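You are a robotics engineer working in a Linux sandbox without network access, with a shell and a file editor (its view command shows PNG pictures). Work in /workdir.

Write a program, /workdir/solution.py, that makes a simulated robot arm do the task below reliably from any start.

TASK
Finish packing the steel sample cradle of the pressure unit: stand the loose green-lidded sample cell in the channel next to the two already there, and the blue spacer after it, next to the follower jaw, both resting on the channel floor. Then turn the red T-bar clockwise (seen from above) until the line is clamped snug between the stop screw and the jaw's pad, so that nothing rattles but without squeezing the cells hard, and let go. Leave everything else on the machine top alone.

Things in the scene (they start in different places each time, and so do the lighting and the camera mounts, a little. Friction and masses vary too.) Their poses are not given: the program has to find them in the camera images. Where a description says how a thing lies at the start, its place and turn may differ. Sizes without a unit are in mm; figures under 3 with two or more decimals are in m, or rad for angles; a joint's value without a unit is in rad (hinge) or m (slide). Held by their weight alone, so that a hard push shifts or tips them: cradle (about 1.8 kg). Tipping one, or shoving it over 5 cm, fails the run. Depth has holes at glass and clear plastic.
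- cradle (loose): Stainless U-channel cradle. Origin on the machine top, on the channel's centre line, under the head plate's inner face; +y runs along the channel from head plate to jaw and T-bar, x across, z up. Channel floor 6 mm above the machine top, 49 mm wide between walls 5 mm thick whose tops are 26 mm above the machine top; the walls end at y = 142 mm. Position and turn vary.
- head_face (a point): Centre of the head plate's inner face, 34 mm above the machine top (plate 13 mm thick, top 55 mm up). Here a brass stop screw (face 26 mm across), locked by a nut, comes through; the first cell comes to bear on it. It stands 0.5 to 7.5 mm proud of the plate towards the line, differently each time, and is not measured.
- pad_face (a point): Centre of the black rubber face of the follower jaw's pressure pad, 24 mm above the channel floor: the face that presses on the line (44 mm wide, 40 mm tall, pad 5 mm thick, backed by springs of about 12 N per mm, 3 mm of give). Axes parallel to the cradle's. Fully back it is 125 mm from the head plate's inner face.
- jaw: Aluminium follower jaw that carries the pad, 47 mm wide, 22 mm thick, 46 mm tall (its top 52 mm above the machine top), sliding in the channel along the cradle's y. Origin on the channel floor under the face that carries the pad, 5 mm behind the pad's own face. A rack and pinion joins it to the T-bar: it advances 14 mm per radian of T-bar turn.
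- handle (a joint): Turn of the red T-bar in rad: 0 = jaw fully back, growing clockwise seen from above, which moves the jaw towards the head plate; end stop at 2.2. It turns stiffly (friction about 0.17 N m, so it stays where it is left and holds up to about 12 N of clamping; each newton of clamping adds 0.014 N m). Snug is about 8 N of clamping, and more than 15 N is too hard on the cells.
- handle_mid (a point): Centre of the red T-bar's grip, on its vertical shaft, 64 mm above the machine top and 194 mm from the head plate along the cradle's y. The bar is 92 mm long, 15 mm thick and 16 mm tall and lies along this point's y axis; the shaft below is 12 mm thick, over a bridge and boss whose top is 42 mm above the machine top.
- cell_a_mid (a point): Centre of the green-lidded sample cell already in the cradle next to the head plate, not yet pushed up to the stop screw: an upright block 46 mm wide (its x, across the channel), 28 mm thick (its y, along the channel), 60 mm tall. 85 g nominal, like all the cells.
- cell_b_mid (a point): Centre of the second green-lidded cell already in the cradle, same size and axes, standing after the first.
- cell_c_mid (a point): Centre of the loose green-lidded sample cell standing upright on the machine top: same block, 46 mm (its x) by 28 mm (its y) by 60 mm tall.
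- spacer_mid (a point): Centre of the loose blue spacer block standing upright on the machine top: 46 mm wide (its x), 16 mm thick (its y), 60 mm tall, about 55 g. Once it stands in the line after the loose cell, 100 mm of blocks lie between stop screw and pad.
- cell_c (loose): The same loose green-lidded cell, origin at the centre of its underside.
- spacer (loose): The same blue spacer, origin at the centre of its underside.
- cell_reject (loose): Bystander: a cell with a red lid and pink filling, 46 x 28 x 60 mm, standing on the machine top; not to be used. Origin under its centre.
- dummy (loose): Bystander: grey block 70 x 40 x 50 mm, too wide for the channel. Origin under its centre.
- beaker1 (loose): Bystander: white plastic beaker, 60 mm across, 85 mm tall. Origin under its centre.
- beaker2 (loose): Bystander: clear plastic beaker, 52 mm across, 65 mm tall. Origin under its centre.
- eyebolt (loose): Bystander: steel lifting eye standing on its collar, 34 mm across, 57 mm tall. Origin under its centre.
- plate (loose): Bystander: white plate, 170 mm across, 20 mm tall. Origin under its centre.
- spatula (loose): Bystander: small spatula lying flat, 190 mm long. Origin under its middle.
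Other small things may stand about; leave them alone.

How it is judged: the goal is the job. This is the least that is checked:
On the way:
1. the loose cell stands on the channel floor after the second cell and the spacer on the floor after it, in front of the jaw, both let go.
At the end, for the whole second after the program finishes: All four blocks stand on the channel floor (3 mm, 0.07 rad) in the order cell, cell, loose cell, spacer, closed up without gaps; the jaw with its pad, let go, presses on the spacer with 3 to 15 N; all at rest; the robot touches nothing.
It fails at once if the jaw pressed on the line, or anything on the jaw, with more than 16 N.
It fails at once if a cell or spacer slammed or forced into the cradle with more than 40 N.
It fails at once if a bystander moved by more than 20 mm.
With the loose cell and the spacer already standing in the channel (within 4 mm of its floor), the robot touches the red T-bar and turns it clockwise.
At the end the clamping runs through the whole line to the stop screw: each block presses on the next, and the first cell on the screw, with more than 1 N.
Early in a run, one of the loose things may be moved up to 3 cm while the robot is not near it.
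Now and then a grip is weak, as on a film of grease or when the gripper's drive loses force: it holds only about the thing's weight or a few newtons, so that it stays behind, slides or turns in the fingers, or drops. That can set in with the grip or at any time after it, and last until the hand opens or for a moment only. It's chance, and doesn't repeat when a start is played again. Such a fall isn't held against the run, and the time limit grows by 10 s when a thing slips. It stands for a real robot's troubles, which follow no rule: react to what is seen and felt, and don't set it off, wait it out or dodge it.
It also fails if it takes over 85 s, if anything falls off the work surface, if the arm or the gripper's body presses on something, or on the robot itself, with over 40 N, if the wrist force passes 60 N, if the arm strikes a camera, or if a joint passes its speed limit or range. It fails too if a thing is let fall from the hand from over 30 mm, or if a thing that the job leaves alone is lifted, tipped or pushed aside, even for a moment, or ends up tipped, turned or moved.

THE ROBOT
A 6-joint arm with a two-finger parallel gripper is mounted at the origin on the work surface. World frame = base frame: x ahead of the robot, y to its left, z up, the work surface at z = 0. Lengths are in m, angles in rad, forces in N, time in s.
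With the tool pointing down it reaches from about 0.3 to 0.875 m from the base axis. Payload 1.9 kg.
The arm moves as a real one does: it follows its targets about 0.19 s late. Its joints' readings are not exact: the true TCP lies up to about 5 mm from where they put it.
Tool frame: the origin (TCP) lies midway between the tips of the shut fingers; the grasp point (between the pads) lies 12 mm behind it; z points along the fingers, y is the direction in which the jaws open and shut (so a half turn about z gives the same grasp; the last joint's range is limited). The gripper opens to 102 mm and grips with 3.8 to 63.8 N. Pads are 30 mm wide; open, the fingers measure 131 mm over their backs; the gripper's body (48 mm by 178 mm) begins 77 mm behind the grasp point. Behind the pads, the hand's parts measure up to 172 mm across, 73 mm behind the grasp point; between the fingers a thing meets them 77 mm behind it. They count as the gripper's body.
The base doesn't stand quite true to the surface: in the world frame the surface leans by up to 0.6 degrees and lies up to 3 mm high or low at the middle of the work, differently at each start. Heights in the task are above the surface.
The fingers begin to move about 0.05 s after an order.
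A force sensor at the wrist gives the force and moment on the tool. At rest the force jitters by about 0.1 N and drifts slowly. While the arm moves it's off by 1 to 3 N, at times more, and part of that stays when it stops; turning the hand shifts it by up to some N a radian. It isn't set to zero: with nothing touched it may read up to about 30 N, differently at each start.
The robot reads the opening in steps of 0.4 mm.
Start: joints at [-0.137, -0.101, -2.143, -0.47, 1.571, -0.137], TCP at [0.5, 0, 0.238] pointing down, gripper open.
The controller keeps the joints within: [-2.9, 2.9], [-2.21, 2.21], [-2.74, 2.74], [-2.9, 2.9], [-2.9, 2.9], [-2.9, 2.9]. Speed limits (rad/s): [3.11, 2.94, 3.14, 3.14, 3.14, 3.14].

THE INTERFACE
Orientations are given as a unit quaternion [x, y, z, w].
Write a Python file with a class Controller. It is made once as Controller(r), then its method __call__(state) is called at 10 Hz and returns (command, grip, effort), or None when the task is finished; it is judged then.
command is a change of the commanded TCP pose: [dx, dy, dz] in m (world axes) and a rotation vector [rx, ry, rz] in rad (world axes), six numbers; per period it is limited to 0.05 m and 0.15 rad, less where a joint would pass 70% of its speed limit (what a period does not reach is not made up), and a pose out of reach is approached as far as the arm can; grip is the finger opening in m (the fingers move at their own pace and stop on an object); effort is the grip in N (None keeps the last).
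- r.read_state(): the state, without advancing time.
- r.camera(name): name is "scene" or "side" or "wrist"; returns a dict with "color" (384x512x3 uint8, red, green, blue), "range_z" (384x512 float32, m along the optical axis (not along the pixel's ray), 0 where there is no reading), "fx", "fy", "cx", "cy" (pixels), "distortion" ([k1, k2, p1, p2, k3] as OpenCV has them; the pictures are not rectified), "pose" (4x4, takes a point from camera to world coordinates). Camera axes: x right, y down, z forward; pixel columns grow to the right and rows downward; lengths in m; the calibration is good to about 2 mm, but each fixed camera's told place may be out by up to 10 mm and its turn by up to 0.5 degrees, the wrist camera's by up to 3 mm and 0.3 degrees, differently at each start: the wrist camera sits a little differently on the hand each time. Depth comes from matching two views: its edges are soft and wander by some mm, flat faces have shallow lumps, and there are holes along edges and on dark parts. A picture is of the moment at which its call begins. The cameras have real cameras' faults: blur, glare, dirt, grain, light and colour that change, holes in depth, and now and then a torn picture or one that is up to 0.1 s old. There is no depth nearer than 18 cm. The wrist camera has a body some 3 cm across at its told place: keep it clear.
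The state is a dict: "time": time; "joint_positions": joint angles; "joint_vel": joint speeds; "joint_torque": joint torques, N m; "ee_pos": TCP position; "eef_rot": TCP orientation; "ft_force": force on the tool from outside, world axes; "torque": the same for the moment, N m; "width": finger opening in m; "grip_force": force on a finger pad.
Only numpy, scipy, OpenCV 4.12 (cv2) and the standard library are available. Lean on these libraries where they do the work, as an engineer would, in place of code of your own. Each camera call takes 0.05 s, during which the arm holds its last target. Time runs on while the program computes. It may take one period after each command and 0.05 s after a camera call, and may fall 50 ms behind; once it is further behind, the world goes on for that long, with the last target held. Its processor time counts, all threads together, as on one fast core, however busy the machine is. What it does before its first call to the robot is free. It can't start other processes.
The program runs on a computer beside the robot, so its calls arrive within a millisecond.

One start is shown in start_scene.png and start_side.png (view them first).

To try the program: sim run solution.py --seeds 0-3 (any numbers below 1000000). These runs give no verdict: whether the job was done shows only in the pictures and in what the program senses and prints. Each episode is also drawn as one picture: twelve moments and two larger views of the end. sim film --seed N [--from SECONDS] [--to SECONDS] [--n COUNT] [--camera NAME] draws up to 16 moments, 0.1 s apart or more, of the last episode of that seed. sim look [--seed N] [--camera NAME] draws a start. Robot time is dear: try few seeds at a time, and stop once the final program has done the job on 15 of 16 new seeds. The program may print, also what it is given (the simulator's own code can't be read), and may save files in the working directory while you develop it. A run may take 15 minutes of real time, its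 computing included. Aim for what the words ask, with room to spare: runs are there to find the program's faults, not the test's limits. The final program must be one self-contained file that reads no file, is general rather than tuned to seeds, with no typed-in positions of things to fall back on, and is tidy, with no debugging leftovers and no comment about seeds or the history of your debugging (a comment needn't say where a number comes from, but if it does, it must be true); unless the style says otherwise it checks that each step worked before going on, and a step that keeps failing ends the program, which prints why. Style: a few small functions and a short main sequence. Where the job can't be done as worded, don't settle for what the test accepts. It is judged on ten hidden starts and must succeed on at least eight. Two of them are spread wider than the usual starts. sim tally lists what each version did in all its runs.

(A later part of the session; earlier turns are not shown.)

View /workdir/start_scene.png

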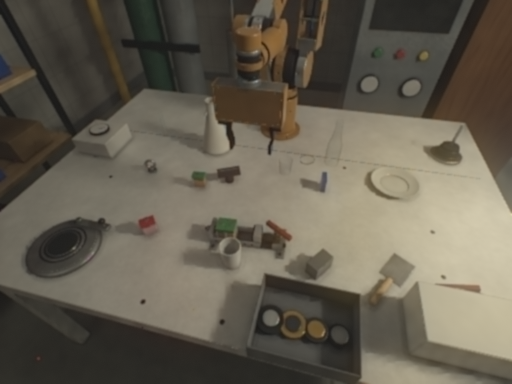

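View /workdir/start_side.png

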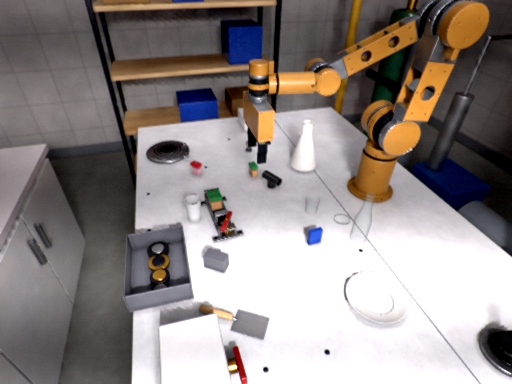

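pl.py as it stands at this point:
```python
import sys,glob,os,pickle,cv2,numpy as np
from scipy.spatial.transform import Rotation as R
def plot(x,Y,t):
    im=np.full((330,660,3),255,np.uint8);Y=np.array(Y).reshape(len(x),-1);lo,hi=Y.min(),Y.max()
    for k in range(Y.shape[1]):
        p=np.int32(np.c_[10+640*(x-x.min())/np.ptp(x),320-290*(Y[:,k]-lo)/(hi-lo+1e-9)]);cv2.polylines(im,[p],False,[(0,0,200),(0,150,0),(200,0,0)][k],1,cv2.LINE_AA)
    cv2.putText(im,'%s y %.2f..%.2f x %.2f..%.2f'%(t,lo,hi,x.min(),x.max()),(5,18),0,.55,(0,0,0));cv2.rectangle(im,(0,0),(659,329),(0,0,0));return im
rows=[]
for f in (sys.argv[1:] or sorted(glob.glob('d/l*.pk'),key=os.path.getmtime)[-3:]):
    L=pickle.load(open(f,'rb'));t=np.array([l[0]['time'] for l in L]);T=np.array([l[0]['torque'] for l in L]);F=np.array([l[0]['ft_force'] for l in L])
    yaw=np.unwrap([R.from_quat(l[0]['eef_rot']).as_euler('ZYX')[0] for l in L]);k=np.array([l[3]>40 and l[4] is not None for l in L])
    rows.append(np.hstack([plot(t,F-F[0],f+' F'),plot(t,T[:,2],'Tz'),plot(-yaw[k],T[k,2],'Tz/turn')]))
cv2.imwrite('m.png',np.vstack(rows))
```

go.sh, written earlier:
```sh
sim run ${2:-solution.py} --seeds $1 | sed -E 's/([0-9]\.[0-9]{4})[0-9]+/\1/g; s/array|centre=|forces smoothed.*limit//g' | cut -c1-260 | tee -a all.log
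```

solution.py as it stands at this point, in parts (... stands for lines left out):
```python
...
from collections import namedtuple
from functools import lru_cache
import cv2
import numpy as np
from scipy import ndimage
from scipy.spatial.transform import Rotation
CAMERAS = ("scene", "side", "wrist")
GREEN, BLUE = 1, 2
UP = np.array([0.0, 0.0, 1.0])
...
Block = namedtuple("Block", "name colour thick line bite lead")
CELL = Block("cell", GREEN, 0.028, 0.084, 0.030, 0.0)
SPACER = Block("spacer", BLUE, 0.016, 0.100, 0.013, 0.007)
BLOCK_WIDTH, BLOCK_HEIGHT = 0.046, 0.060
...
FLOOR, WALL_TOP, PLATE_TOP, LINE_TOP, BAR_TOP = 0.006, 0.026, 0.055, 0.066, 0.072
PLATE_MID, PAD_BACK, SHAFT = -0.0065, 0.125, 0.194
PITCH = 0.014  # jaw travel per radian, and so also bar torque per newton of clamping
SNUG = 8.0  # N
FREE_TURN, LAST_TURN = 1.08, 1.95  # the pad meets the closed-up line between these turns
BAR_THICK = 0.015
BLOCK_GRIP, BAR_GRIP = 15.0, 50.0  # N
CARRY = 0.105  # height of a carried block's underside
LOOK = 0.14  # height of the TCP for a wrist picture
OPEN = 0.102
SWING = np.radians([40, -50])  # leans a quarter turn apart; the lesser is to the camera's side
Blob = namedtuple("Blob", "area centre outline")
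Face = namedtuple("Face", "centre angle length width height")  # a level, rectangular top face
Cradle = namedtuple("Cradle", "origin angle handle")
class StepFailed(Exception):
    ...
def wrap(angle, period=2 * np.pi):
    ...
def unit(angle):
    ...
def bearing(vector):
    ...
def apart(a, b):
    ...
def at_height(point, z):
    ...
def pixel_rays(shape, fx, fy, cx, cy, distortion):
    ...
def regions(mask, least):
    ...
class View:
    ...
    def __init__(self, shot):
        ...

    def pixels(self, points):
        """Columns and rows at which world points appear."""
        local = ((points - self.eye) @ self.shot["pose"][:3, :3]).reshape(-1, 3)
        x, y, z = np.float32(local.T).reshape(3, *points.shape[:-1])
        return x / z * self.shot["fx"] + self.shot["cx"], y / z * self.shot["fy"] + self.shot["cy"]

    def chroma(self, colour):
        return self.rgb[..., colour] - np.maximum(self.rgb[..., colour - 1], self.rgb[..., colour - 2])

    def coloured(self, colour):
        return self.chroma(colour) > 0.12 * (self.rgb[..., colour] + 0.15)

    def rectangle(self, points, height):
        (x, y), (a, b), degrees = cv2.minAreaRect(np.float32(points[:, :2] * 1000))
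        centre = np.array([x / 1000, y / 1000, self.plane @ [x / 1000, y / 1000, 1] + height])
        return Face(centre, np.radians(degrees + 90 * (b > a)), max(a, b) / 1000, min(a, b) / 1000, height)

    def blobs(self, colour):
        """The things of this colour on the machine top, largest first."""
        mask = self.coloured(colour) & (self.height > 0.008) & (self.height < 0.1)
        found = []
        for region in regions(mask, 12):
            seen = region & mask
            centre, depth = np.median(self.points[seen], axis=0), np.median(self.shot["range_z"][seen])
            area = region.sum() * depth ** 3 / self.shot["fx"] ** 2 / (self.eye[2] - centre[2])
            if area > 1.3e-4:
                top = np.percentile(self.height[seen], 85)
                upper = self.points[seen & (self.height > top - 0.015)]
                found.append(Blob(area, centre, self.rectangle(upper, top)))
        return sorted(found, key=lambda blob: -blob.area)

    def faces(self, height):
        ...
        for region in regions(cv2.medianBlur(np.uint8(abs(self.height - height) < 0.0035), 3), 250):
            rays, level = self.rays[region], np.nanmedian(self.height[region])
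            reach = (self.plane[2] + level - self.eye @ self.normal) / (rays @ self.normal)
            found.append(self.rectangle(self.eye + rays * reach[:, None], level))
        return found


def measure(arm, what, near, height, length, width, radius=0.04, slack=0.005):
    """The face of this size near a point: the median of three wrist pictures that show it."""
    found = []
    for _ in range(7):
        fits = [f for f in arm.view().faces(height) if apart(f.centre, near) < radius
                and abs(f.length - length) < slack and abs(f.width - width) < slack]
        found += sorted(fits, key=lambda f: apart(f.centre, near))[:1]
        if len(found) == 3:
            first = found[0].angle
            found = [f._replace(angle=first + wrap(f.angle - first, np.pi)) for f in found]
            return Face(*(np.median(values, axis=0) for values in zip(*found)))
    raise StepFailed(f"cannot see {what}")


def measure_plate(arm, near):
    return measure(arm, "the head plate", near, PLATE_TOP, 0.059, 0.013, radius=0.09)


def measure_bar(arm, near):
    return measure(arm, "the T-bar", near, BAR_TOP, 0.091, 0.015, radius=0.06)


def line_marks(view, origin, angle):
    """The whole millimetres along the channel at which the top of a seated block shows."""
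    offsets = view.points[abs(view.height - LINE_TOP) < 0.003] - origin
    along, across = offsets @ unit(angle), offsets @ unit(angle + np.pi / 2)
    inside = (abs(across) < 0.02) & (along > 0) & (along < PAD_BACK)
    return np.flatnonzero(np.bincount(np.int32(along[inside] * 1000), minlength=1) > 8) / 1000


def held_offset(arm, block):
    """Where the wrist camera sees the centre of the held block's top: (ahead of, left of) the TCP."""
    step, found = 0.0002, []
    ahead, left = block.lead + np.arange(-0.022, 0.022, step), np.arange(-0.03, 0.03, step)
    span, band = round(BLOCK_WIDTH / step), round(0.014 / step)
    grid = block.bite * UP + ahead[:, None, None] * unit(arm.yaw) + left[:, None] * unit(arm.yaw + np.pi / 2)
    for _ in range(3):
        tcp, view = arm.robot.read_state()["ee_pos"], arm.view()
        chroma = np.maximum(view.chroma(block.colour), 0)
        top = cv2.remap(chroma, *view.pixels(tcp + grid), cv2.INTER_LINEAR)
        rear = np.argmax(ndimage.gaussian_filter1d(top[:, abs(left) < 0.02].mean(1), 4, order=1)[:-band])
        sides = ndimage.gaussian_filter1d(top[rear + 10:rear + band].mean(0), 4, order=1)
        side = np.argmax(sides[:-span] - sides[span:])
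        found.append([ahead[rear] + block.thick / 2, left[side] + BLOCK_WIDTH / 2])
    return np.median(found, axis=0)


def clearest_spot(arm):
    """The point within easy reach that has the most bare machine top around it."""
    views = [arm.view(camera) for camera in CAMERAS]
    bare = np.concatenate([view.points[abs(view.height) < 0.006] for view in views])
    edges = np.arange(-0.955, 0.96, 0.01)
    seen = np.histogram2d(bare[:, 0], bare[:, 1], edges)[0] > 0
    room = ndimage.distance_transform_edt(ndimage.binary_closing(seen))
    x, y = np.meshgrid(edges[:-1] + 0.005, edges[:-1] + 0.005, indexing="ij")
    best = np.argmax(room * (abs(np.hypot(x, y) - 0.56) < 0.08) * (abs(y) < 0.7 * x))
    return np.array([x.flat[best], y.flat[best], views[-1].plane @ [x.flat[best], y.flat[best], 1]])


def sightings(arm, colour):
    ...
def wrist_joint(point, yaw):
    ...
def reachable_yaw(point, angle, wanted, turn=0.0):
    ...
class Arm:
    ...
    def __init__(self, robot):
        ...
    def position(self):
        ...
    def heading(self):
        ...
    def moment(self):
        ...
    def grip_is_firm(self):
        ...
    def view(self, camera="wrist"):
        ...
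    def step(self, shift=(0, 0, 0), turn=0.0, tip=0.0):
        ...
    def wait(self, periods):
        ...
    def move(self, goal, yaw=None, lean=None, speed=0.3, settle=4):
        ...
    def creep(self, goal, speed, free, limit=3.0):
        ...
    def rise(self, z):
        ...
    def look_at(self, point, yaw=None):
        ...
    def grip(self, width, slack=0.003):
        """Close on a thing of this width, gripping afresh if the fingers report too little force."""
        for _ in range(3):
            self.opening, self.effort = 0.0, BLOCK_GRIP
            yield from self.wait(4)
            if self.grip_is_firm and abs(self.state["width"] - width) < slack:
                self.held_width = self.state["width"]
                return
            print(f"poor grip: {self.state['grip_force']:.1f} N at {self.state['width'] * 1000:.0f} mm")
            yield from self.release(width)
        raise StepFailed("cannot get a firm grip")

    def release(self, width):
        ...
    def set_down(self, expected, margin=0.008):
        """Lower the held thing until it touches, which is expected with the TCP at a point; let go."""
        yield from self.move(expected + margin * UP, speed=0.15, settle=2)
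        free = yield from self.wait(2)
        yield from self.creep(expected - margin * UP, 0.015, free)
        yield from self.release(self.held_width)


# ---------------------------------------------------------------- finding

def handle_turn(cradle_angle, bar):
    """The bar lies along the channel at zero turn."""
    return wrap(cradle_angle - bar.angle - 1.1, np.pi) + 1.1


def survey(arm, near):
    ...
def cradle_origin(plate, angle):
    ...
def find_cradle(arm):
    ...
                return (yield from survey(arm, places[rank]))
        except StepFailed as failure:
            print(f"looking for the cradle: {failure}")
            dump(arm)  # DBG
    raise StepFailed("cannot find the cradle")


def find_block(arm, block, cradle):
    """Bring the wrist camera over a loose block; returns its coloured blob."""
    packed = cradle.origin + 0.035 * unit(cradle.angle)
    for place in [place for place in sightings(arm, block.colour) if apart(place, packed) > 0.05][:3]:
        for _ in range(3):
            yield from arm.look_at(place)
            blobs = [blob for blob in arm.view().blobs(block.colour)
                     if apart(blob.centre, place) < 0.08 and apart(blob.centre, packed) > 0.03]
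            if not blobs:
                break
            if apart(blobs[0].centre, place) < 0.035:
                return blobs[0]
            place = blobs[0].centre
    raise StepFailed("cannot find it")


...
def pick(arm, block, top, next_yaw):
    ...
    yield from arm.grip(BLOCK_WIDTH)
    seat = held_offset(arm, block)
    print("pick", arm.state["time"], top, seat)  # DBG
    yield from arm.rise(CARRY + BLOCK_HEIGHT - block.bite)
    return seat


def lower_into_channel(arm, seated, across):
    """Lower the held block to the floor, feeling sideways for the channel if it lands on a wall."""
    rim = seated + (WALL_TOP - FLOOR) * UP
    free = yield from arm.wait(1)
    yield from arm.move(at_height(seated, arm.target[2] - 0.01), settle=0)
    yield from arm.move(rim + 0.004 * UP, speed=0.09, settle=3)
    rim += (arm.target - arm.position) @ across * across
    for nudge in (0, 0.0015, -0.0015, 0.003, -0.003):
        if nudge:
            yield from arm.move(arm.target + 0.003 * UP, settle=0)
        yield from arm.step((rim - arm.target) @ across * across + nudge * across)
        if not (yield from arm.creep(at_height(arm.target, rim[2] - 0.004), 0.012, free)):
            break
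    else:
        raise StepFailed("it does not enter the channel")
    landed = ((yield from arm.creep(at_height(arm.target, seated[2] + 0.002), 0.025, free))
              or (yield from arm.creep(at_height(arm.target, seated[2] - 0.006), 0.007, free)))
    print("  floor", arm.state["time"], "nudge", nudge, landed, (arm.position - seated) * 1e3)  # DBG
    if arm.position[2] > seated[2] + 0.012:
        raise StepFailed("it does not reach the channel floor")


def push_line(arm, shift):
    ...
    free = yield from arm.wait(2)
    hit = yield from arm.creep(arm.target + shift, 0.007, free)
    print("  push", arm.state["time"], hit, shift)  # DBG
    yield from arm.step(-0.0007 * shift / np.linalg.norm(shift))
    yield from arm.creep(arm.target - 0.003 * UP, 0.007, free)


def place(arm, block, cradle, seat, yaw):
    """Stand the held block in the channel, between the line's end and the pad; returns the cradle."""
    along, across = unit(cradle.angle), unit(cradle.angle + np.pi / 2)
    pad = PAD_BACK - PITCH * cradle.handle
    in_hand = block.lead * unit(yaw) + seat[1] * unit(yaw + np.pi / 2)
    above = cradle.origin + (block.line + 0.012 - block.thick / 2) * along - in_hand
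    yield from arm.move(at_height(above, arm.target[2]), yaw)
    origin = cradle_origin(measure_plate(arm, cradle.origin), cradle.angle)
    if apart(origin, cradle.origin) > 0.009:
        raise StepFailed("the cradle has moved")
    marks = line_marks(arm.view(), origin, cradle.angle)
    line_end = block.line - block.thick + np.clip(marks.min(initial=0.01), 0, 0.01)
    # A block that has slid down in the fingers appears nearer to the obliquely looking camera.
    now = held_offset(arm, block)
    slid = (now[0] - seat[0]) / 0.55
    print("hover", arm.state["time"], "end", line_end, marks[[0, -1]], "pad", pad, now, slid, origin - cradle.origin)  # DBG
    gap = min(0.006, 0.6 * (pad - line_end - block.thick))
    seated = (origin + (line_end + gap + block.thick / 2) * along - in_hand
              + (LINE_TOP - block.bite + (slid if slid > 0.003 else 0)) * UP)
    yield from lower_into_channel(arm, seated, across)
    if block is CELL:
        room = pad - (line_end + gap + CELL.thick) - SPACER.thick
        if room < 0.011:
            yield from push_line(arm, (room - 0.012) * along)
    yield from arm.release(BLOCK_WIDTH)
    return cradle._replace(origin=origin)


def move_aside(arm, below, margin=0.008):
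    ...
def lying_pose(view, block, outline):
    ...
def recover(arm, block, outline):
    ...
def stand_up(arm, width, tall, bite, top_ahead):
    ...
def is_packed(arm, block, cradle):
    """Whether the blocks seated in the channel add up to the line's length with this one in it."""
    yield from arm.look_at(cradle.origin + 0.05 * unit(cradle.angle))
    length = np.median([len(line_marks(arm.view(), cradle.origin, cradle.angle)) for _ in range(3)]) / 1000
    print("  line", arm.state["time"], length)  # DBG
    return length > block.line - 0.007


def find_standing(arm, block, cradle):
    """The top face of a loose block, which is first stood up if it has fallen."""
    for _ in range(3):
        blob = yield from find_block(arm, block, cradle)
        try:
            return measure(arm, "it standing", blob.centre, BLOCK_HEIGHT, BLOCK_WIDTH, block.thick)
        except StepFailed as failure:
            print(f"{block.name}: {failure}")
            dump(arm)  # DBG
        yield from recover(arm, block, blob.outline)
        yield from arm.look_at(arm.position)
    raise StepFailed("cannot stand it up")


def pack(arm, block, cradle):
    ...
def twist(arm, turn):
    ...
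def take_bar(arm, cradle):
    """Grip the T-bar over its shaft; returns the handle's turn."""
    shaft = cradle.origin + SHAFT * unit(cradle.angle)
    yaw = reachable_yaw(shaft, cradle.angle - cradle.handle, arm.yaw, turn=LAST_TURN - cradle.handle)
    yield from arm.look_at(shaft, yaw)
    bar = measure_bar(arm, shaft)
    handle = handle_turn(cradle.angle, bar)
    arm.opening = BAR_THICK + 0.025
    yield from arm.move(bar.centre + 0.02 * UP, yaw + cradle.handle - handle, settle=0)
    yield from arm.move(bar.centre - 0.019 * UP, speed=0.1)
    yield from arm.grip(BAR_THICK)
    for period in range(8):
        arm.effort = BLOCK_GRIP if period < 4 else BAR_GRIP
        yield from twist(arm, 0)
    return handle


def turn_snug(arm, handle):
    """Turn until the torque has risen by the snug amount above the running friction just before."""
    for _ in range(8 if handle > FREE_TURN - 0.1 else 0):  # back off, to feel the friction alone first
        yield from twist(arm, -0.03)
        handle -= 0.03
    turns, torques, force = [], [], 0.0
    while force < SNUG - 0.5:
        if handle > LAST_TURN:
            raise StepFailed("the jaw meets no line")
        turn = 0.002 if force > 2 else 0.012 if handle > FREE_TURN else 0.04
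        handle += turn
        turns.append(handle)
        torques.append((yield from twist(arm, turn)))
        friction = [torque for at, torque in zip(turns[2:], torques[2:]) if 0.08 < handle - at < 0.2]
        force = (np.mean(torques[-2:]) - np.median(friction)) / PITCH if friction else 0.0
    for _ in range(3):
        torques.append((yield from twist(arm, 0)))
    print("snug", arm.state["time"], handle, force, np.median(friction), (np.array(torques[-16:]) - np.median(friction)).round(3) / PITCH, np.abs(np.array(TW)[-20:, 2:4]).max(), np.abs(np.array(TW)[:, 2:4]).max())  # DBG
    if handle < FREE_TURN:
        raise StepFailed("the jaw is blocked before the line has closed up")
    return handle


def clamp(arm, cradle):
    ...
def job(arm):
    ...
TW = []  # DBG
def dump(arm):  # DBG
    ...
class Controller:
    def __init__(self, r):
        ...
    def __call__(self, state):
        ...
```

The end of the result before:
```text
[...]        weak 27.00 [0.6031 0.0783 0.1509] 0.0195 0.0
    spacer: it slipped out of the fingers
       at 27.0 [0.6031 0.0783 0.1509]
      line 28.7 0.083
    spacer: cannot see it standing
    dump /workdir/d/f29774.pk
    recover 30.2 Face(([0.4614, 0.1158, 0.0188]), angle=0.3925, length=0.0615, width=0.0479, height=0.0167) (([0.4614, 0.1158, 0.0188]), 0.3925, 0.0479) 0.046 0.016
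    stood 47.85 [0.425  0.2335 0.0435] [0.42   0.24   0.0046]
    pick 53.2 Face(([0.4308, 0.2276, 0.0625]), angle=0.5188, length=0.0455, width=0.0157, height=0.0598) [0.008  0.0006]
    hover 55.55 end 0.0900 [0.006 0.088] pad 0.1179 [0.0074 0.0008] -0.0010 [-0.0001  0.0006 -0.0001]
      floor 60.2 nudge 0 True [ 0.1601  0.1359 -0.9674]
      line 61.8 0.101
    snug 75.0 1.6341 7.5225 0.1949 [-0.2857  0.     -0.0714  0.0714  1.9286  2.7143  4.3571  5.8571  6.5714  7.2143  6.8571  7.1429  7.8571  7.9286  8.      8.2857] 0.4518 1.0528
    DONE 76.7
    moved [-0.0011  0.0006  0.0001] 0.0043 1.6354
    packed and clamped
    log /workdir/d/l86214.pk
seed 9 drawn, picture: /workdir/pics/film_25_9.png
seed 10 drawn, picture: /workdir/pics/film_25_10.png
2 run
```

```bash
cd /workdir; sim film --seed 10 --from 30 --to 52 --n 16 --camera side; python3 pl.py d/l244.pk d/l32605.pk d/l86214.pk; cp $(ls -t pics/*.png | head -1) f.png
```

View /workdir/f.png

View /workdir/m.png

```text
picture: /workdir/pics/part_0_10.png
```

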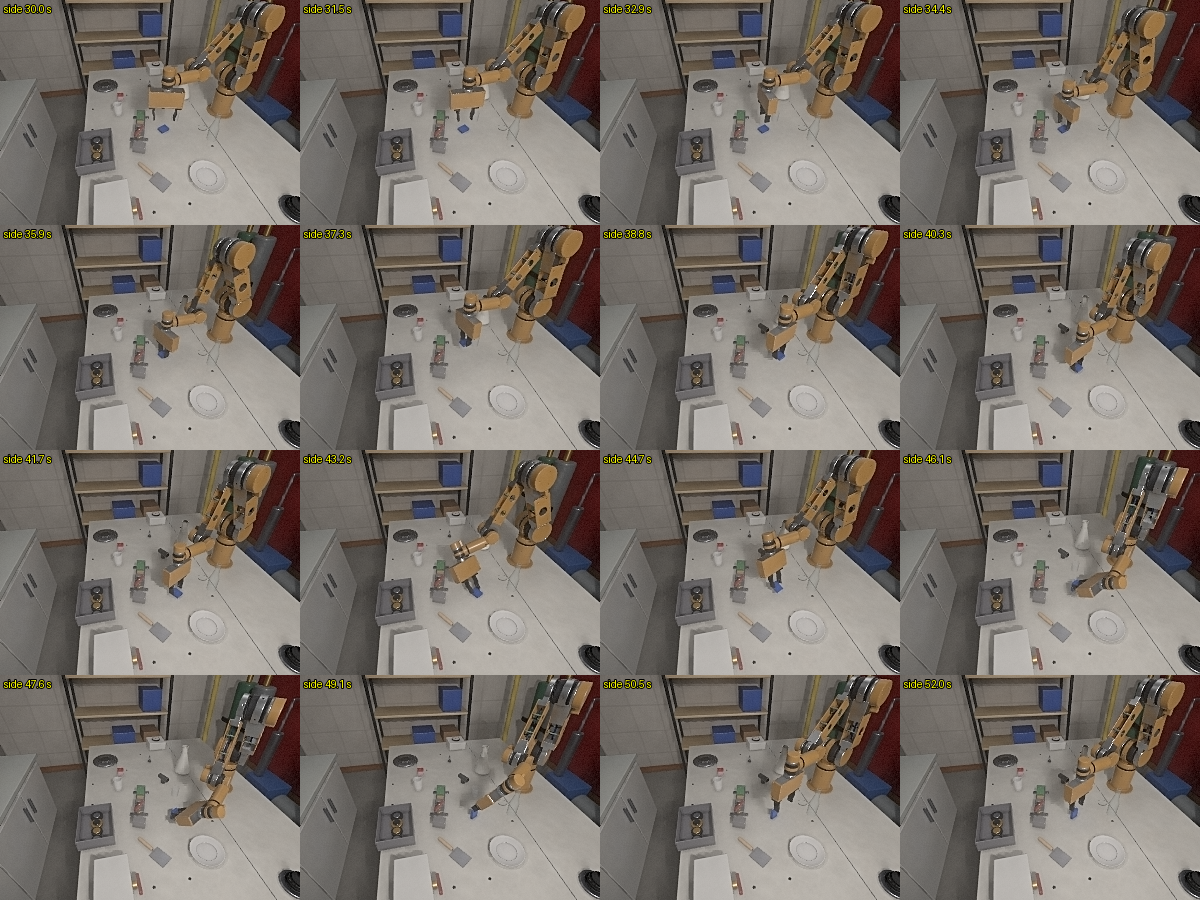

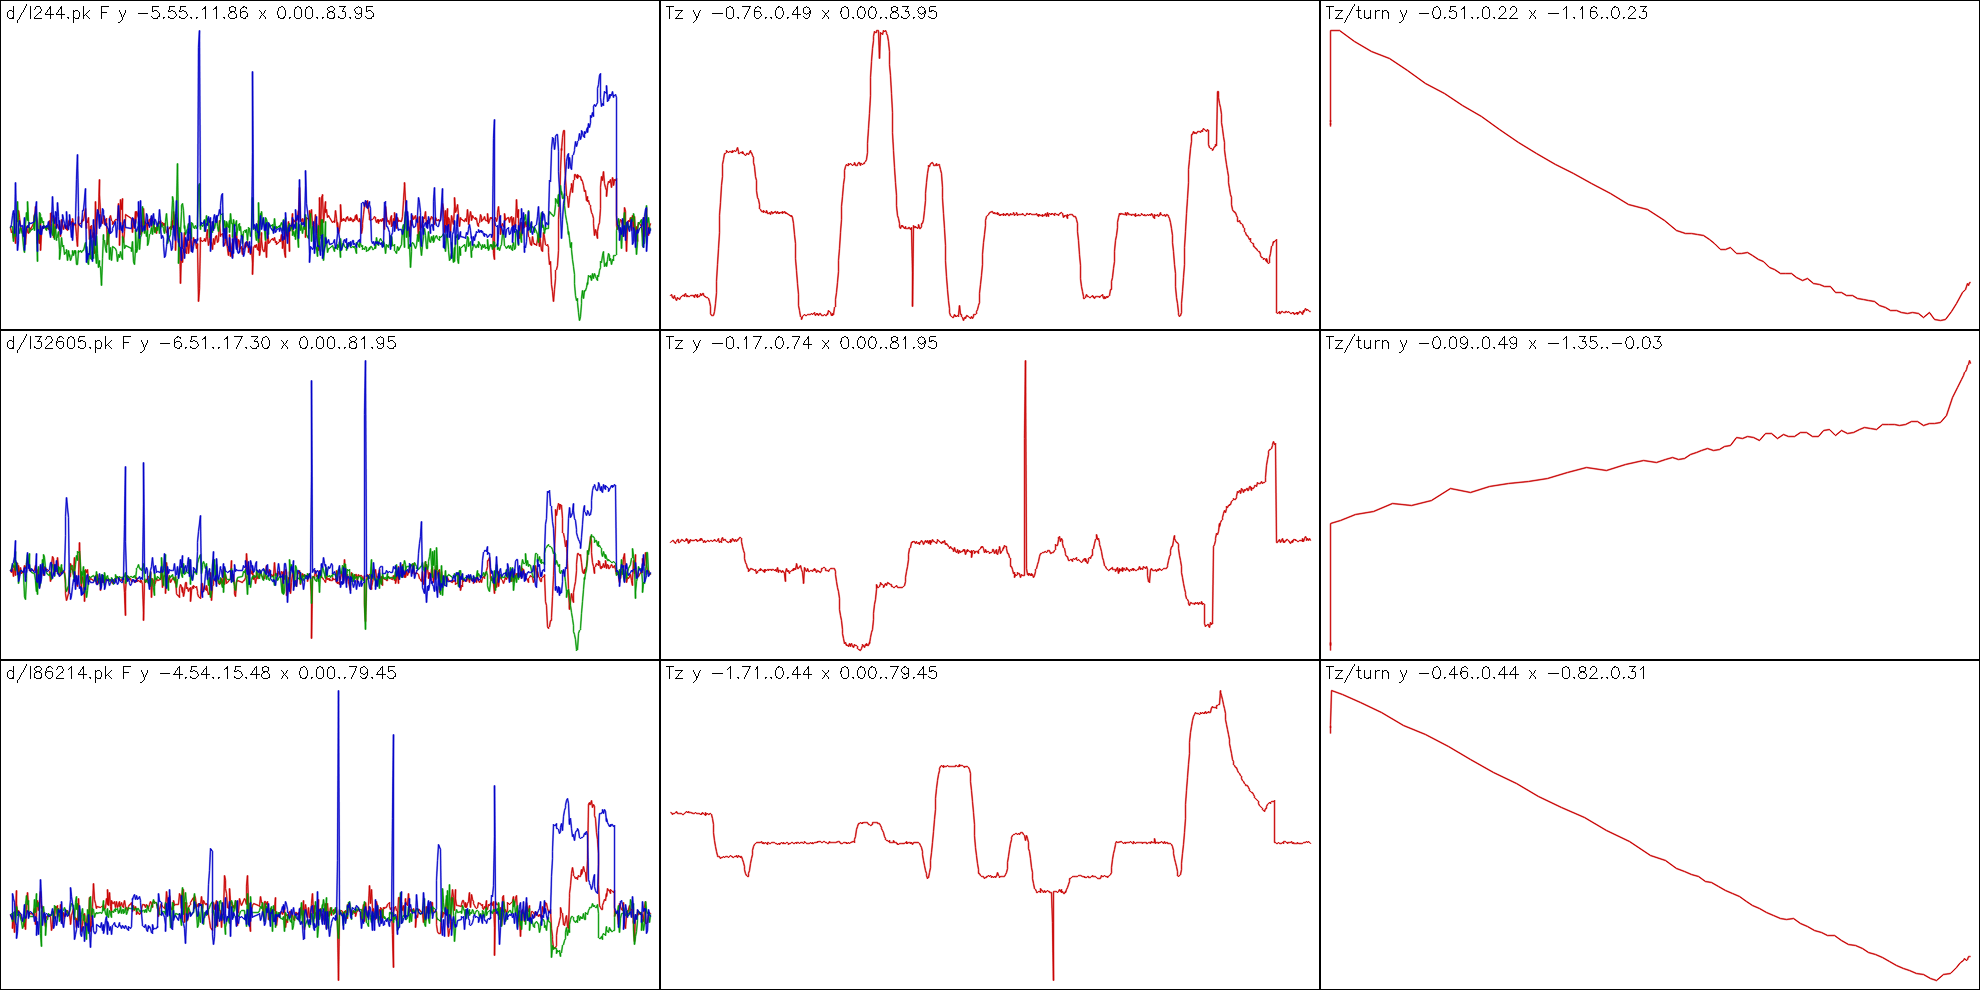

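```bash
cd /workdir; python3 - <<'E'
s=open('solution.py').read()
def rep(a,b):
    global s
    assert s.count(a)==1,(s.count(a),a)
    s=s.replace(a,b)
def cut(a,b,new):
    global s
    i=s.index(a);j=s.index(b,i);s=s[:i]+new+s[j:]
cut("    def chroma(self","    def rectangle",'''    def tint(self, colour):
        """How far one colour channel stands above the other two, relative to its brightness."""
        own, others = self.rgb[..., colour], np.maximum(self.rgb[..., colour - 1], self.rgb[..., colour - 2])
        return np.maximum(own - others, 0) / (own + 0.15)

''')
rep("self.coloured(colour)","(self.tint(colour) > 0.12)")
cut("        chroma = np.maximum(view","        side = np.argmax",'''        pixels = view.pixels(tcp + grid)
        tint = cv2.remap(view.tint(block.colour), *pixels, cv2.INTER_LINEAR)
        shade = cv2.remap(view.rgb[..., block.colour], *pixels, cv2.INTER_LINEAR)
        rear = np.argmax(ndimage.gaussian_filter1d(tint[:, plain].mean(1), 4, order=1)[:-band])
        sides = ndimage.gaussian_filter1d((tint * shade)[rear + 10:rear + band].mean(0), 4, order=1)
''')
rep("(tint * shade)[","(tint * (shade + 0.15))[")
rep("    grid = block.bite","    plain = (abs(left) > 0.009) & (abs(left) < 0.02)  # beside the grey disc on a cell's lid\n    grid = block.bite")
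rep("    best = np.argmax(room *","    score = np.minimum(room * 0.01, 0.15) - 0.04 * np.hypot(x - arm.target[0], y - arm.target[1])\n    best = np.argmax(score *")
rep("The point within easy reach that has the most bare machine top around it.","A point within easy reach with much bare machine top around it, near the hand if possible.")
cut("def find_block(","# ------","")
rep("# ---------------------------------------------------------------- finding","# ---------------------------------------------------------------- finding the cradle")
cut("def find_standing(","# ------",'''def inspect(arm, block, place, handled):
    """The block's top face if it is at this place, or None. A block that was dropped is stood up first."""
    for _ in range(2):
        yield from arm.look_at(place)
        blobs = [blob for blob in arm.view().blobs(block.colour)
                 if apart(blob.centre, place) < 0.07 and 0.022 < blob.outline.length < 0.08]
        aim, place = place, blobs[0].centre if blobs else place
        if apart(aim, place) < 0.035:
            break
    try:
        return measure_block(arm, block, place)
    except StepFailed:
        dump(arm)  # DBG
        if not (handled and blobs):
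            return None
    yield from recover(arm, block, blobs[0].outline)
    place = arm.position
    yield from arm.look_at(place)
    return measure_block(arm, block, place)


def find_block(arm, block, cradle, handled):
    """The top face of a loose block; the hand goes up to look on either side if no camera shows it."""
    packed = cradle.origin + 0.035 * unit(cradle.angle)
    for side in (None, -0.6, 0.6):
        if side:
            yield from arm.move(at_height(0.48 * unit(side), 0.3), side)
        for place in [place for place in sightings(arm, block.colour) if apart(place, packed) > 0.05][:3]:
            top = yield from inspect(arm, block, place, packed, handled)
            if top:
                return top
    raise StepFailed("cannot find it")


def pack(arm, block, cradle):
    """Fetch a block and stand it at the end of the line; returns the cradle as last seen."""
    for attempt in range(5):
        slot = cradle.origin + block.line * unit(cradle.angle)
        try:
            if arm.held_width:
                yield from move_aside(arm, BLOCK_HEIGHT - block.bite, margin=0.025)
                cradle = yield from survey(arm, cradle.origin)
            top = yield from find_block(arm, block, cradle, handled=attempt > 0)
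            seat = yield from pick(arm, block, top, placing_yaw(cradle))
            cradle = yield from place(arm, block, cradle, seat)
        except StepFailed as failure:
            print(f"{block.name}: {failure}")
            print("   at", arm.state["time"], arm.position)  # DBG
            if arm.held_width:
                continue
            yield from arm.look_at(arm.position)
        if apart(arm.target, slot) < 0.12 and (yield from is_packed(arm, block, cradle)):
            return cradle
    raise StepFailed(f"cannot get the {block.name} into the channel")


''')
rep("def inspect(arm, block, place, handled)","def inspect(arm, block, place, packed, handled)")
rep('''arm.view().blobs(block.colour)
                 if apart(blob.centre, place) < 0.07 and 0.022 < blob.outline.length < 0.08]''','''arm.view().blobs(block.colour) if 0.022 < blob.outline.length < 0.08
                 and apart(blob.centre, place) < 0.07 and apart(blob.centre, packed) > 0.03]''')
rep("def place(arm, block, cradle, seat, yaw):",'''def placing_yaw(cradle):
    """Fingers across the channel, with the camera over the head plate's end."""
    middle = cradle.origin + 0.1 * unit(cradle.angle)
    return reachable_yaw(middle, cradle.angle, bearing(middle) + wrap(cradle.angle + np.pi - bearing(middle)))


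def place(arm, block, cradle, seat):''')
rep("    pad = PAD_BACK - PITCH * cradle.handle\n","    pad, yaw = PAD_BACK - PITCH * cradle.handle, placing_yaw(cradle)\n")
rep('''    now = held_offset(arm, block)
    slid = (now[0] - seat[0]) / 0.55
''','''    slid = np.clip((held_offset(arm, block)[0] - seat[0]) / 0.55, 0, block.bite)
''')
rep('pad, now, slid','pad, slid')
cut("    seated = (origin +","    if block is CELL",'''    seated = origin + (line_end + gap + block.thick / 2) * along - in_hand + (LINE_TOP - block.bite) * UP
    yield from lower_into_channel(arm, seated, slid, across)
''')
rep("def lower_into_channel(arm, seated, across)","def lower_into_channel(arm, seated, slid, across)")
rep("(WALL_TOP - FLOOR) * UP","(WALL_TOP - FLOOR + slid) * UP")
cut("    landed = ((","        raise StepFailed(\"it does not reach",'''    if not (yield from arm.creep(at_height(arm.target, seated[2] + slid + 0.003), 0.025, free)):
        yield from arm.creep(at_height(arm.target, seated[2] - 0.003), 0.007, free)
    print("  floor", arm.state["time"], "nudge", nudge, (arm.position - seated) * 1e3)  # DBG
    if arm.position[2] > seated[2] + slid + 0.012:
''')
cut("def turn_snug","    for _ in range(3):\n        torques",'''def turn_snug(arm, handle):
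    """Turn until the torque is the snug amount above the friction felt just before; returns the turn."""
    if handle > FREE_TURN - 0.1:  # back off first, so that there is friction alone to feel
        for _ in range(8):
            yield from twist(arm, -0.04)
            handle -= 0.04
    running = handle + 0.08  # from here on the play in the grip is taken up
    turns, torques, force = [], [], 0.0
    while force < SNUG - 0.5:
        if handle > LAST_TURN:
            raise StepFailed("the jaw meets no line")
        turn = 0.002 if force > 2 else 0.012 if handle > FREE_TURN else 0.04
        handle += turn
        turns.append(handle)
        torques.append((yield from twist(arm, turn)))
        friction = [torque for at, torque in zip(turns, torques) if at > running and 0.08 < handle - at < 0.2]
        force = (np.mean(torques[-2:]) - np.median(friction)) / PITCH if friction else 0.0
''')
rep("        torques.append((yield from twist(arm, 0)))\n","        yield from twist(arm, 0)\n        torques.append(arm.moment[2])  # DBG\n")
open('solution.py','w').write(s)
E
cp solution.py weak.py; cat >> weak.py <<'E'
# test harness: a 2.5 mm sideways error for the cell, and a moment of low grip force late in the turn
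_h=held_offset
def held_offset(a,b): return _h(a,b)+[0,.0025*(b is CELL)]
_C=Controller
class Controller(_C):
    n=0
    def __call__(s,st):
        o=_C.__call__(s,st)
        if o is not None and o[2]>40:
            s.n+=1
            if 45<s.n<48: return o[0],o[1],4
        return o
E
bash go.sh 9 weak.py | grep -v survey; bash go.sh 11-18 | grep -v -e survey -e drawn
```

```text
seed 9: stopped at 4.80 s: the program stopped with an error, or used up its computing time (4.8 s)
  peaks (): {'wrist_N': 1.2, 'joint_speed': 0.26}
  printed:
    Traceback (most recent call last):
      File "/workdir/weak.py", line 695, in __call__
        o=_C.__call__(s,st)
      File "/workdir/weak.py", line 684, in __call__
        command = next(self.steps, None)
      File "/workdir/weak.py", line 664, in job
        cradle = yield from pack(arm, CELL, cradle)
                 ^^^^^^^^^^^^^^^^^^^^^^^^^^^^^^^^^^
      File "/workdir/weak.py", line 574, in pack
        top = yield from find_block(arm, block, cradle, handled=attempt > 0)
              ^^^^^^^^^^^^^^^^^^^^^^^^^^^^^^^^^^^^^^^^^^^^^^^^^^^^^^^^^^^^^^
      File "/workdir/weak.py", line 560, in find_block
        top = yield from inspect(arm, block, place, packed, handled)
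              ^^^^^^^^^^^^^^^^^^^^^^^^^^^^^^^^^^^^^^^^^^^^^^^^^^^^^^
      File "/workdir/weak.py", line 542, in inspect
        return measure_block(arm, block, place)
               ^^^^^^^^^^^^^
    NameError: name 'measure_block' is not defined. Did you mean: 'measure_plate'?
seed 9 drawn, picture: /workdir/pics/film_26_9.png
1 run
seed 11: stopped at 5.40 s: the program stopped with an error, or used up its computing time (5.4 s)
  peaks (): {'wrist_N': 1.13, 'joint_speed': 0.28}
  printed:
    Traceback (most recent call last):
      File "/workdir/solution.py", line 684, in __call__
        command = next(self.steps, None)
      File "/workdir/solution.py", line 664, in job
        cradle = yield from pack(arm, CELL, cradle)
                 ^^^^^^^^^^^^^^^^^^^^^^^^^^^^^^^^^^
      File "/workdir/solution.py", line 574, in pack
        top = yield from find_block(arm, block, cradle, handled=attempt > 0)
              ^^^^^^^^^^^^^^^^^^^^^^^^^^^^^^^^^^^^^^^^^^^^^^^^^^^^^^^^^^^^^^
      File "/workdir/solution.py", line 560, in find_block
        top = yield from inspect(arm, block, place, packed, handled)
              ^^^^^^^^^^^^^^^^^^^^^^^^^^^^^^^^^^^^^^^^^^^^^^^^^^^^^^
      File "/workdir/solution.py", line 542, in inspect
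        return measure_block(arm, block, place)
               ^^^^^^^^^^^^^
    NameError: name 'measure_block' is not defined. Did you mean: 'measure_plate'?
seed 12: stopped at 4.00 s: the program stopped with an error, or used up its computing time (4.0 s)
  peaks (): {'wrist_N': 1.16, 'joint_speed': 0.26}
  printed:
    Traceback (most recent call last):
      File "/workdir/solution.py", line 684, in __call__
        command = next(self.steps, None)
      File "/workdir/solution.py", line 664, in job
        cradle = yield from pack(arm, CELL, cradle)
                 ^^^^^^^^^^^^^^^^^^^^^^^^^^^^^^^^^^
      File "/workdir/solution.py", line 574, in pack
        top = yield from find_block(arm, block, cradle, handled=attempt > 0)
              ^^^^^^^^^^^^^^^^^^^^^^^^^^^^^^^^^^^^^^^^^^^^^^^^^^^^^^^^^^^^^^
      File "/workdir/solution.py", line 560, in find_block
        top = yield from inspect(arm, block, place, packed, handled)
              ^^^^^^^^^^^^^^^^^^^^^^^^^^^^^^^^^^^^^^^^^^^^^^^^^^^^^^
      File "/workdir/solution.py", line 542, in inspect
        return measure_block(arm, block, place)
               ^^^^^^^^^^^^^
    NameError: name 'measure_block' is not defined. Did you mean: 'measure_plate'?
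seed 13: stopped at 4.20 s: the program stopped with an error, or used up its computing time (4.2 s)
  peaks (): {'wrist_N': 1.06, 'joint_speed': 0.28}
  printed:
    Traceback (most recent call last):
      File "/workdir/solution.py", line 684, in __call__
        command = next(self.steps, None)
      File "/workdir/solution.py", line 664, in job
        cradle = yield from pack(arm, CELL, cradle)
                 ^^^^^^^^^^^^^^^^^^^^^^^^^^^^^^^^^^
      File "/workdir/solution.py", line 574, in pack
        top = yield from find_block(arm, block, cradle, handled=attempt > 0)
              ^^^^^^^^^^^^^^^^^^^^^^^^^^^^^^^^^^^^^^^^^^^^^^^^^^^^^^^^^^^^^^
      File "/workdir/solution.py", line 560, in find_block
        top = yield from inspect(arm, block, place, packed, handled)
              ^^^^^^^^^^^^^^^^^^^^^^^^^^^^^^^^^^^^^^^^^^^^^^^^^^^^^^
      File "/workdir/solution.py", line 542, in inspect
        return measure_block(arm, block, place)
               ^^^^^^^^^^^^^
    NameError: name 'measure_block' is not defined. Did you mean: 'measure_plate'?
seed 14: stopped at 4.60 s: the program stopped with an error, or used up its computing time (4.6 s)
  peaks (): {'wrist_N': 1.1, 'joint_speed': 0.3}
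  printed:
    Traceback (most recent call last):
      File "/workdir/solution.py", line 684, in __call__
        command = next(self.steps, None)
      File "/workdir/solution.py", line 664, in job
        cradle = yield from pack(arm, CELL, cradle)
                 ^^^^^^^^^^^^^^^^^^^^^^^^^^^^^^^^^^
      File "/workdir/solution.py", line 574, in pack
        top = yield from find_block(arm, block, cradle, handled=attempt > 0)
              ^^^^^^^^^^^^^^^^^^^^^^^^^^^^^^^^^^^^^^^^^^^^^^^^^^^^^^^^^^^^^^
      File "/workdir/solution.py", line 560, in find_block
        top = yield from inspect(arm, block, place, packed, handled)
              ^^^^^^^^^^^^^^^^^^^^^^^^^^^^^^^^^^^^^^^^^^^^^^^^^^^^^^
      File "/workdir/solution.py", line 542, in inspect
        return measure_block(arm, block, place)
               ^^^^^^^^^^^^^
    NameError: name 'measure_block' is not defined. Did you mean: 'measure_plate'?
seed 15: stopped at 6.55 s: the program stopped with an error, or used up its computing time (6.55 s)
  peaks (): {'wrist_N': 1.11, 'joint_speed': 0.28}
  printed:
    Traceback (most recent call last):
      File "/workdir/solution.py", line 684, in __call__
        command = next(self.steps, None)
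      File "/workdir/solution.py", line 664, in job
        cradle = yield from pack(arm, CELL, cradle)
                 ^^^^^^^^^^^^^^^^^^^^^^^^^^^^^^^^^^
      File "/workdir/solution.py", line 574, in pack
        top = yield from find_block(arm, block, cradle, handled=attempt > 0)
              ^^^^^^^^^^^^^^^^^^^^^^^^^^^^^^^^^^^^^^^^^^^^^^^^^^^^^^^^^^^^^^
      File "/workdir/solution.py", line 560, in find_block
        top = yield from inspect(arm, block, place, packed, handled)
              ^^^^^^^^^^^^^^^^^^^^^^^^^^^^^^^^^^^^^^^^^^^^^^^^^^^^^^
      File "/workdir/solution.py", line 542, in inspect
        return measure_block(arm, block, place)
               ^^^^^^^^^^^^^
    NameError: name 'measure_block' is not defined. Did you mean: 'measure_plate'?
seed 16: stopped at 4.95 s: the program stopped with an error, or used up its computing time (4.95 s)
  peaks (): {'wrist_N': 1.18, 'joint_speed': 0.29}
  printed:
    Traceback (most recent call last):
      File "/workdir/solution.py", line 684, in __call__
        command = next(self.steps, None)
      File "/workdir/solution.py", line 664, in job
        cradle = yield from pack(arm, CELL, cradle)
                 ^^^^^^^^^^^^^^^^^^^^^^^^^^^^^^^^^^
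      File "/workdir/solution.py", line 574, in pack
        top = yield from find_block(arm, block, cradle, handled=attempt > 0)
              ^^^^^^^^^^^^^^^^^^^^^^^^^^^^^^^^^^^^^^^^^^^^^^^^^^^^^^^^^^^^^^
      File "/workdir/solution.py", line 560, in find_block
        top = yield from inspect(arm, block, place, packed, handled)
              ^^^^^^^^^^^^^^^^^^^^^^^^^^^^^^^^^^^^^^^^^^^^^^^^^^^^^^
      File "/workdir/solution.py", line 542, in inspect
        return measure_block(arm, block, place)
               ^^^^^^^^^^^^^
    NameError: name 'measure_block' is not defined. Did you mean: 'measure_plate'?
seed 17: stopped at 5.10 s: the program stopped with an error, or used up its computing time (5.1 s)
  peaks (): {'wrist_N': 1.18, 'joint_speed': 0.24}
  printed:
    Traceback (most recent call last):
      File "/workdir/solution.py", line 684, in __call__
        command = next(self.steps, None)
      File "/workdir/solution.py", line 664, in job
        cradle = yield from pack(arm, CELL, cradle)
                 ^^^^^^^^^^^^^^^^^^^^^^^^^^^^^^^^^^
      File "/workdir/solution.py", line 574, in pack
        top = yield from find_block(arm, block, cradle, handled=attempt > 0)
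              ^^^^^^^^^^^^^^^^^^^^^^^^^^^^^^^^^^^^^^^^^^^^^^^^^^^^^^^^^^^^^^
      File "/workdir/solution.py", line 560, in find_block
        top = yield from inspect(arm, block, place, packed, handled)
              ^^^^^^^^^^^^^^^^^^^^^^^^^^^^^^^^^^^^^^^^^^^^^^^^^^^^^^
      File "/workdir/solution.py", line 542, in inspect
        return measure_block(arm, block, place)
               ^^^^^^^^^^^^^
    NameError: name 'measure_block' is not defined. Did you mean: 'measure_plate'?
seed 18: stopped at 4.90 s: the program stopped with an error, or used up its computing time (4.9 s)
  peaks (): {'wrist_N': 1.08, 'joint_speed': 0.28}
  printed:
    Traceback (most recent call last):
      File "/workdir/solution.py", line 684, in __call__
        command = next(self.steps, None)
      File "/workdir/solution.py", line 664, in job
        cradle = yield from pack(arm, CELL, cradle)
                 ^^^^^^^^^^^^^^^^^^^^^^^^^^^^^^^^^^
      File "/workdir/solution.py", line 574, in pack
        top = yield from find_block(arm, block, cradle, handled=attempt > 0)
              ^^^^^^^^^^^^^^^^^^^^^^^^^^^^^^^^^^^^^^^^^^^^^^^^^^^^^^^^^^^^^^
      File "/workdir/solution.py", line 560, in find_block
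        top = yield from inspect(arm, block, place, packed, handled)
              ^^^^^^^^^^^^^^^^^^^^^^^^^^^^^^^^^^^^^^^^^^^^^^^^^^^^^^
      File "/workdir/solution.py", line 542, in inspect
        return measure_block(arm, block, place)
               ^^^^^^^^^^^^^
    NameError: name 'measure_block' is not defined. Did you mean: 'measure_plate'?
8 run
```

```bash
cd /workdir; python3 - <<'E'
for f in('solution.py','weak.py'):
    s=open(f).read()
    s=s.replace('def line_marks(','''def measure_block(arm, block, near):
    return measure(arm, "it standing", near, BLOCK_HEIGHT, BLOCK_WIDTH, block.thick, radius=0.03)


def line_marks(''').replace("radius=0.04, slack=0.005):","radius):").replace("- length) < slack and abs(f.width - width) < slack","- length) < 0.005 and abs(f.width - width) < 0.005")
    open(f,'w').write(s)
E
cat > chk.py <<'E'
import dis,builtins,solution,types
def walk(c):
    for i in dis.get_instructions(c):
        if i.opname=='LOAD_GLOBAL': assert hasattr(solution,i.argval) or hasattr(builtins,i.argval),i.argval
    for k in c.co_consts:
        if isinstance(k,types.CodeType): walk(k)
walk(compile(open('solution.py').read(),'s','exec'))
E
python3 chk.py && bash go.sh 9 weak.py | grep -v survey
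```

```text
seed 9: ran (67.9 s)
  peaks (): {'wrist_N': 20.75, 'joint_speed': 0.43}
  printed:
    pick 7.25 Face(([0.4414, 0.2961, 0.0606]), angle=1.5690, length=0.0452, width=0.0273, height=0.0598) [0.0018 0.0001]
    hover 10.3 end 0.064 [0.008 0.064] pad 0.1191 0.0 [-0.0038  0.0005 -0.    ]
      floor 19.05 nudge -0.003 [3.2934 0.2007 0.2107]
      push 20.75 False [ 0.0014 -0.0068 -0.    ]
      line 23.15 0.085
    pick 28.45 Face(([ 0.4997, -0.3776,  0.0631]), angle=1.9820, length=0.0453, width=0.0163, height=0.0598) [ 0.0074 -0.0026]
    hover 31.5 end 0.0900 [0.006 0.09 ] pad 0.1191 0.0 [-0.0003  0.0004 -0.    ]
      floor 36.15 nudge 0 [ 0.3689 -0.3847  0.3004]
      line 37.75 0.103
       weak 48.45 [ 0.5406 -0.0022  0.0549] 0.0152 4.0
    clamping: the grip on the T-bar gave way
    snug 61.9 1.7497 7.6247 0.2105 [ 0.2857  0.4286 -0.1429  0.4286  0.6429  2.0714  3.7857  5.4286  6.7143  7.0714  6.5714  7.6429  7.6429  8.0714  8.0714  8.0714] 0.5972 1.7975
    DONE 63.7
    moved [ 0.004  -0.002   0.0001] -0.0153 1.7257
    packed and clamped
    log /workdir/d/l91848.pk
seed 9 drawn, picture: /workdir/pics/film_35_9.png
1 run
```

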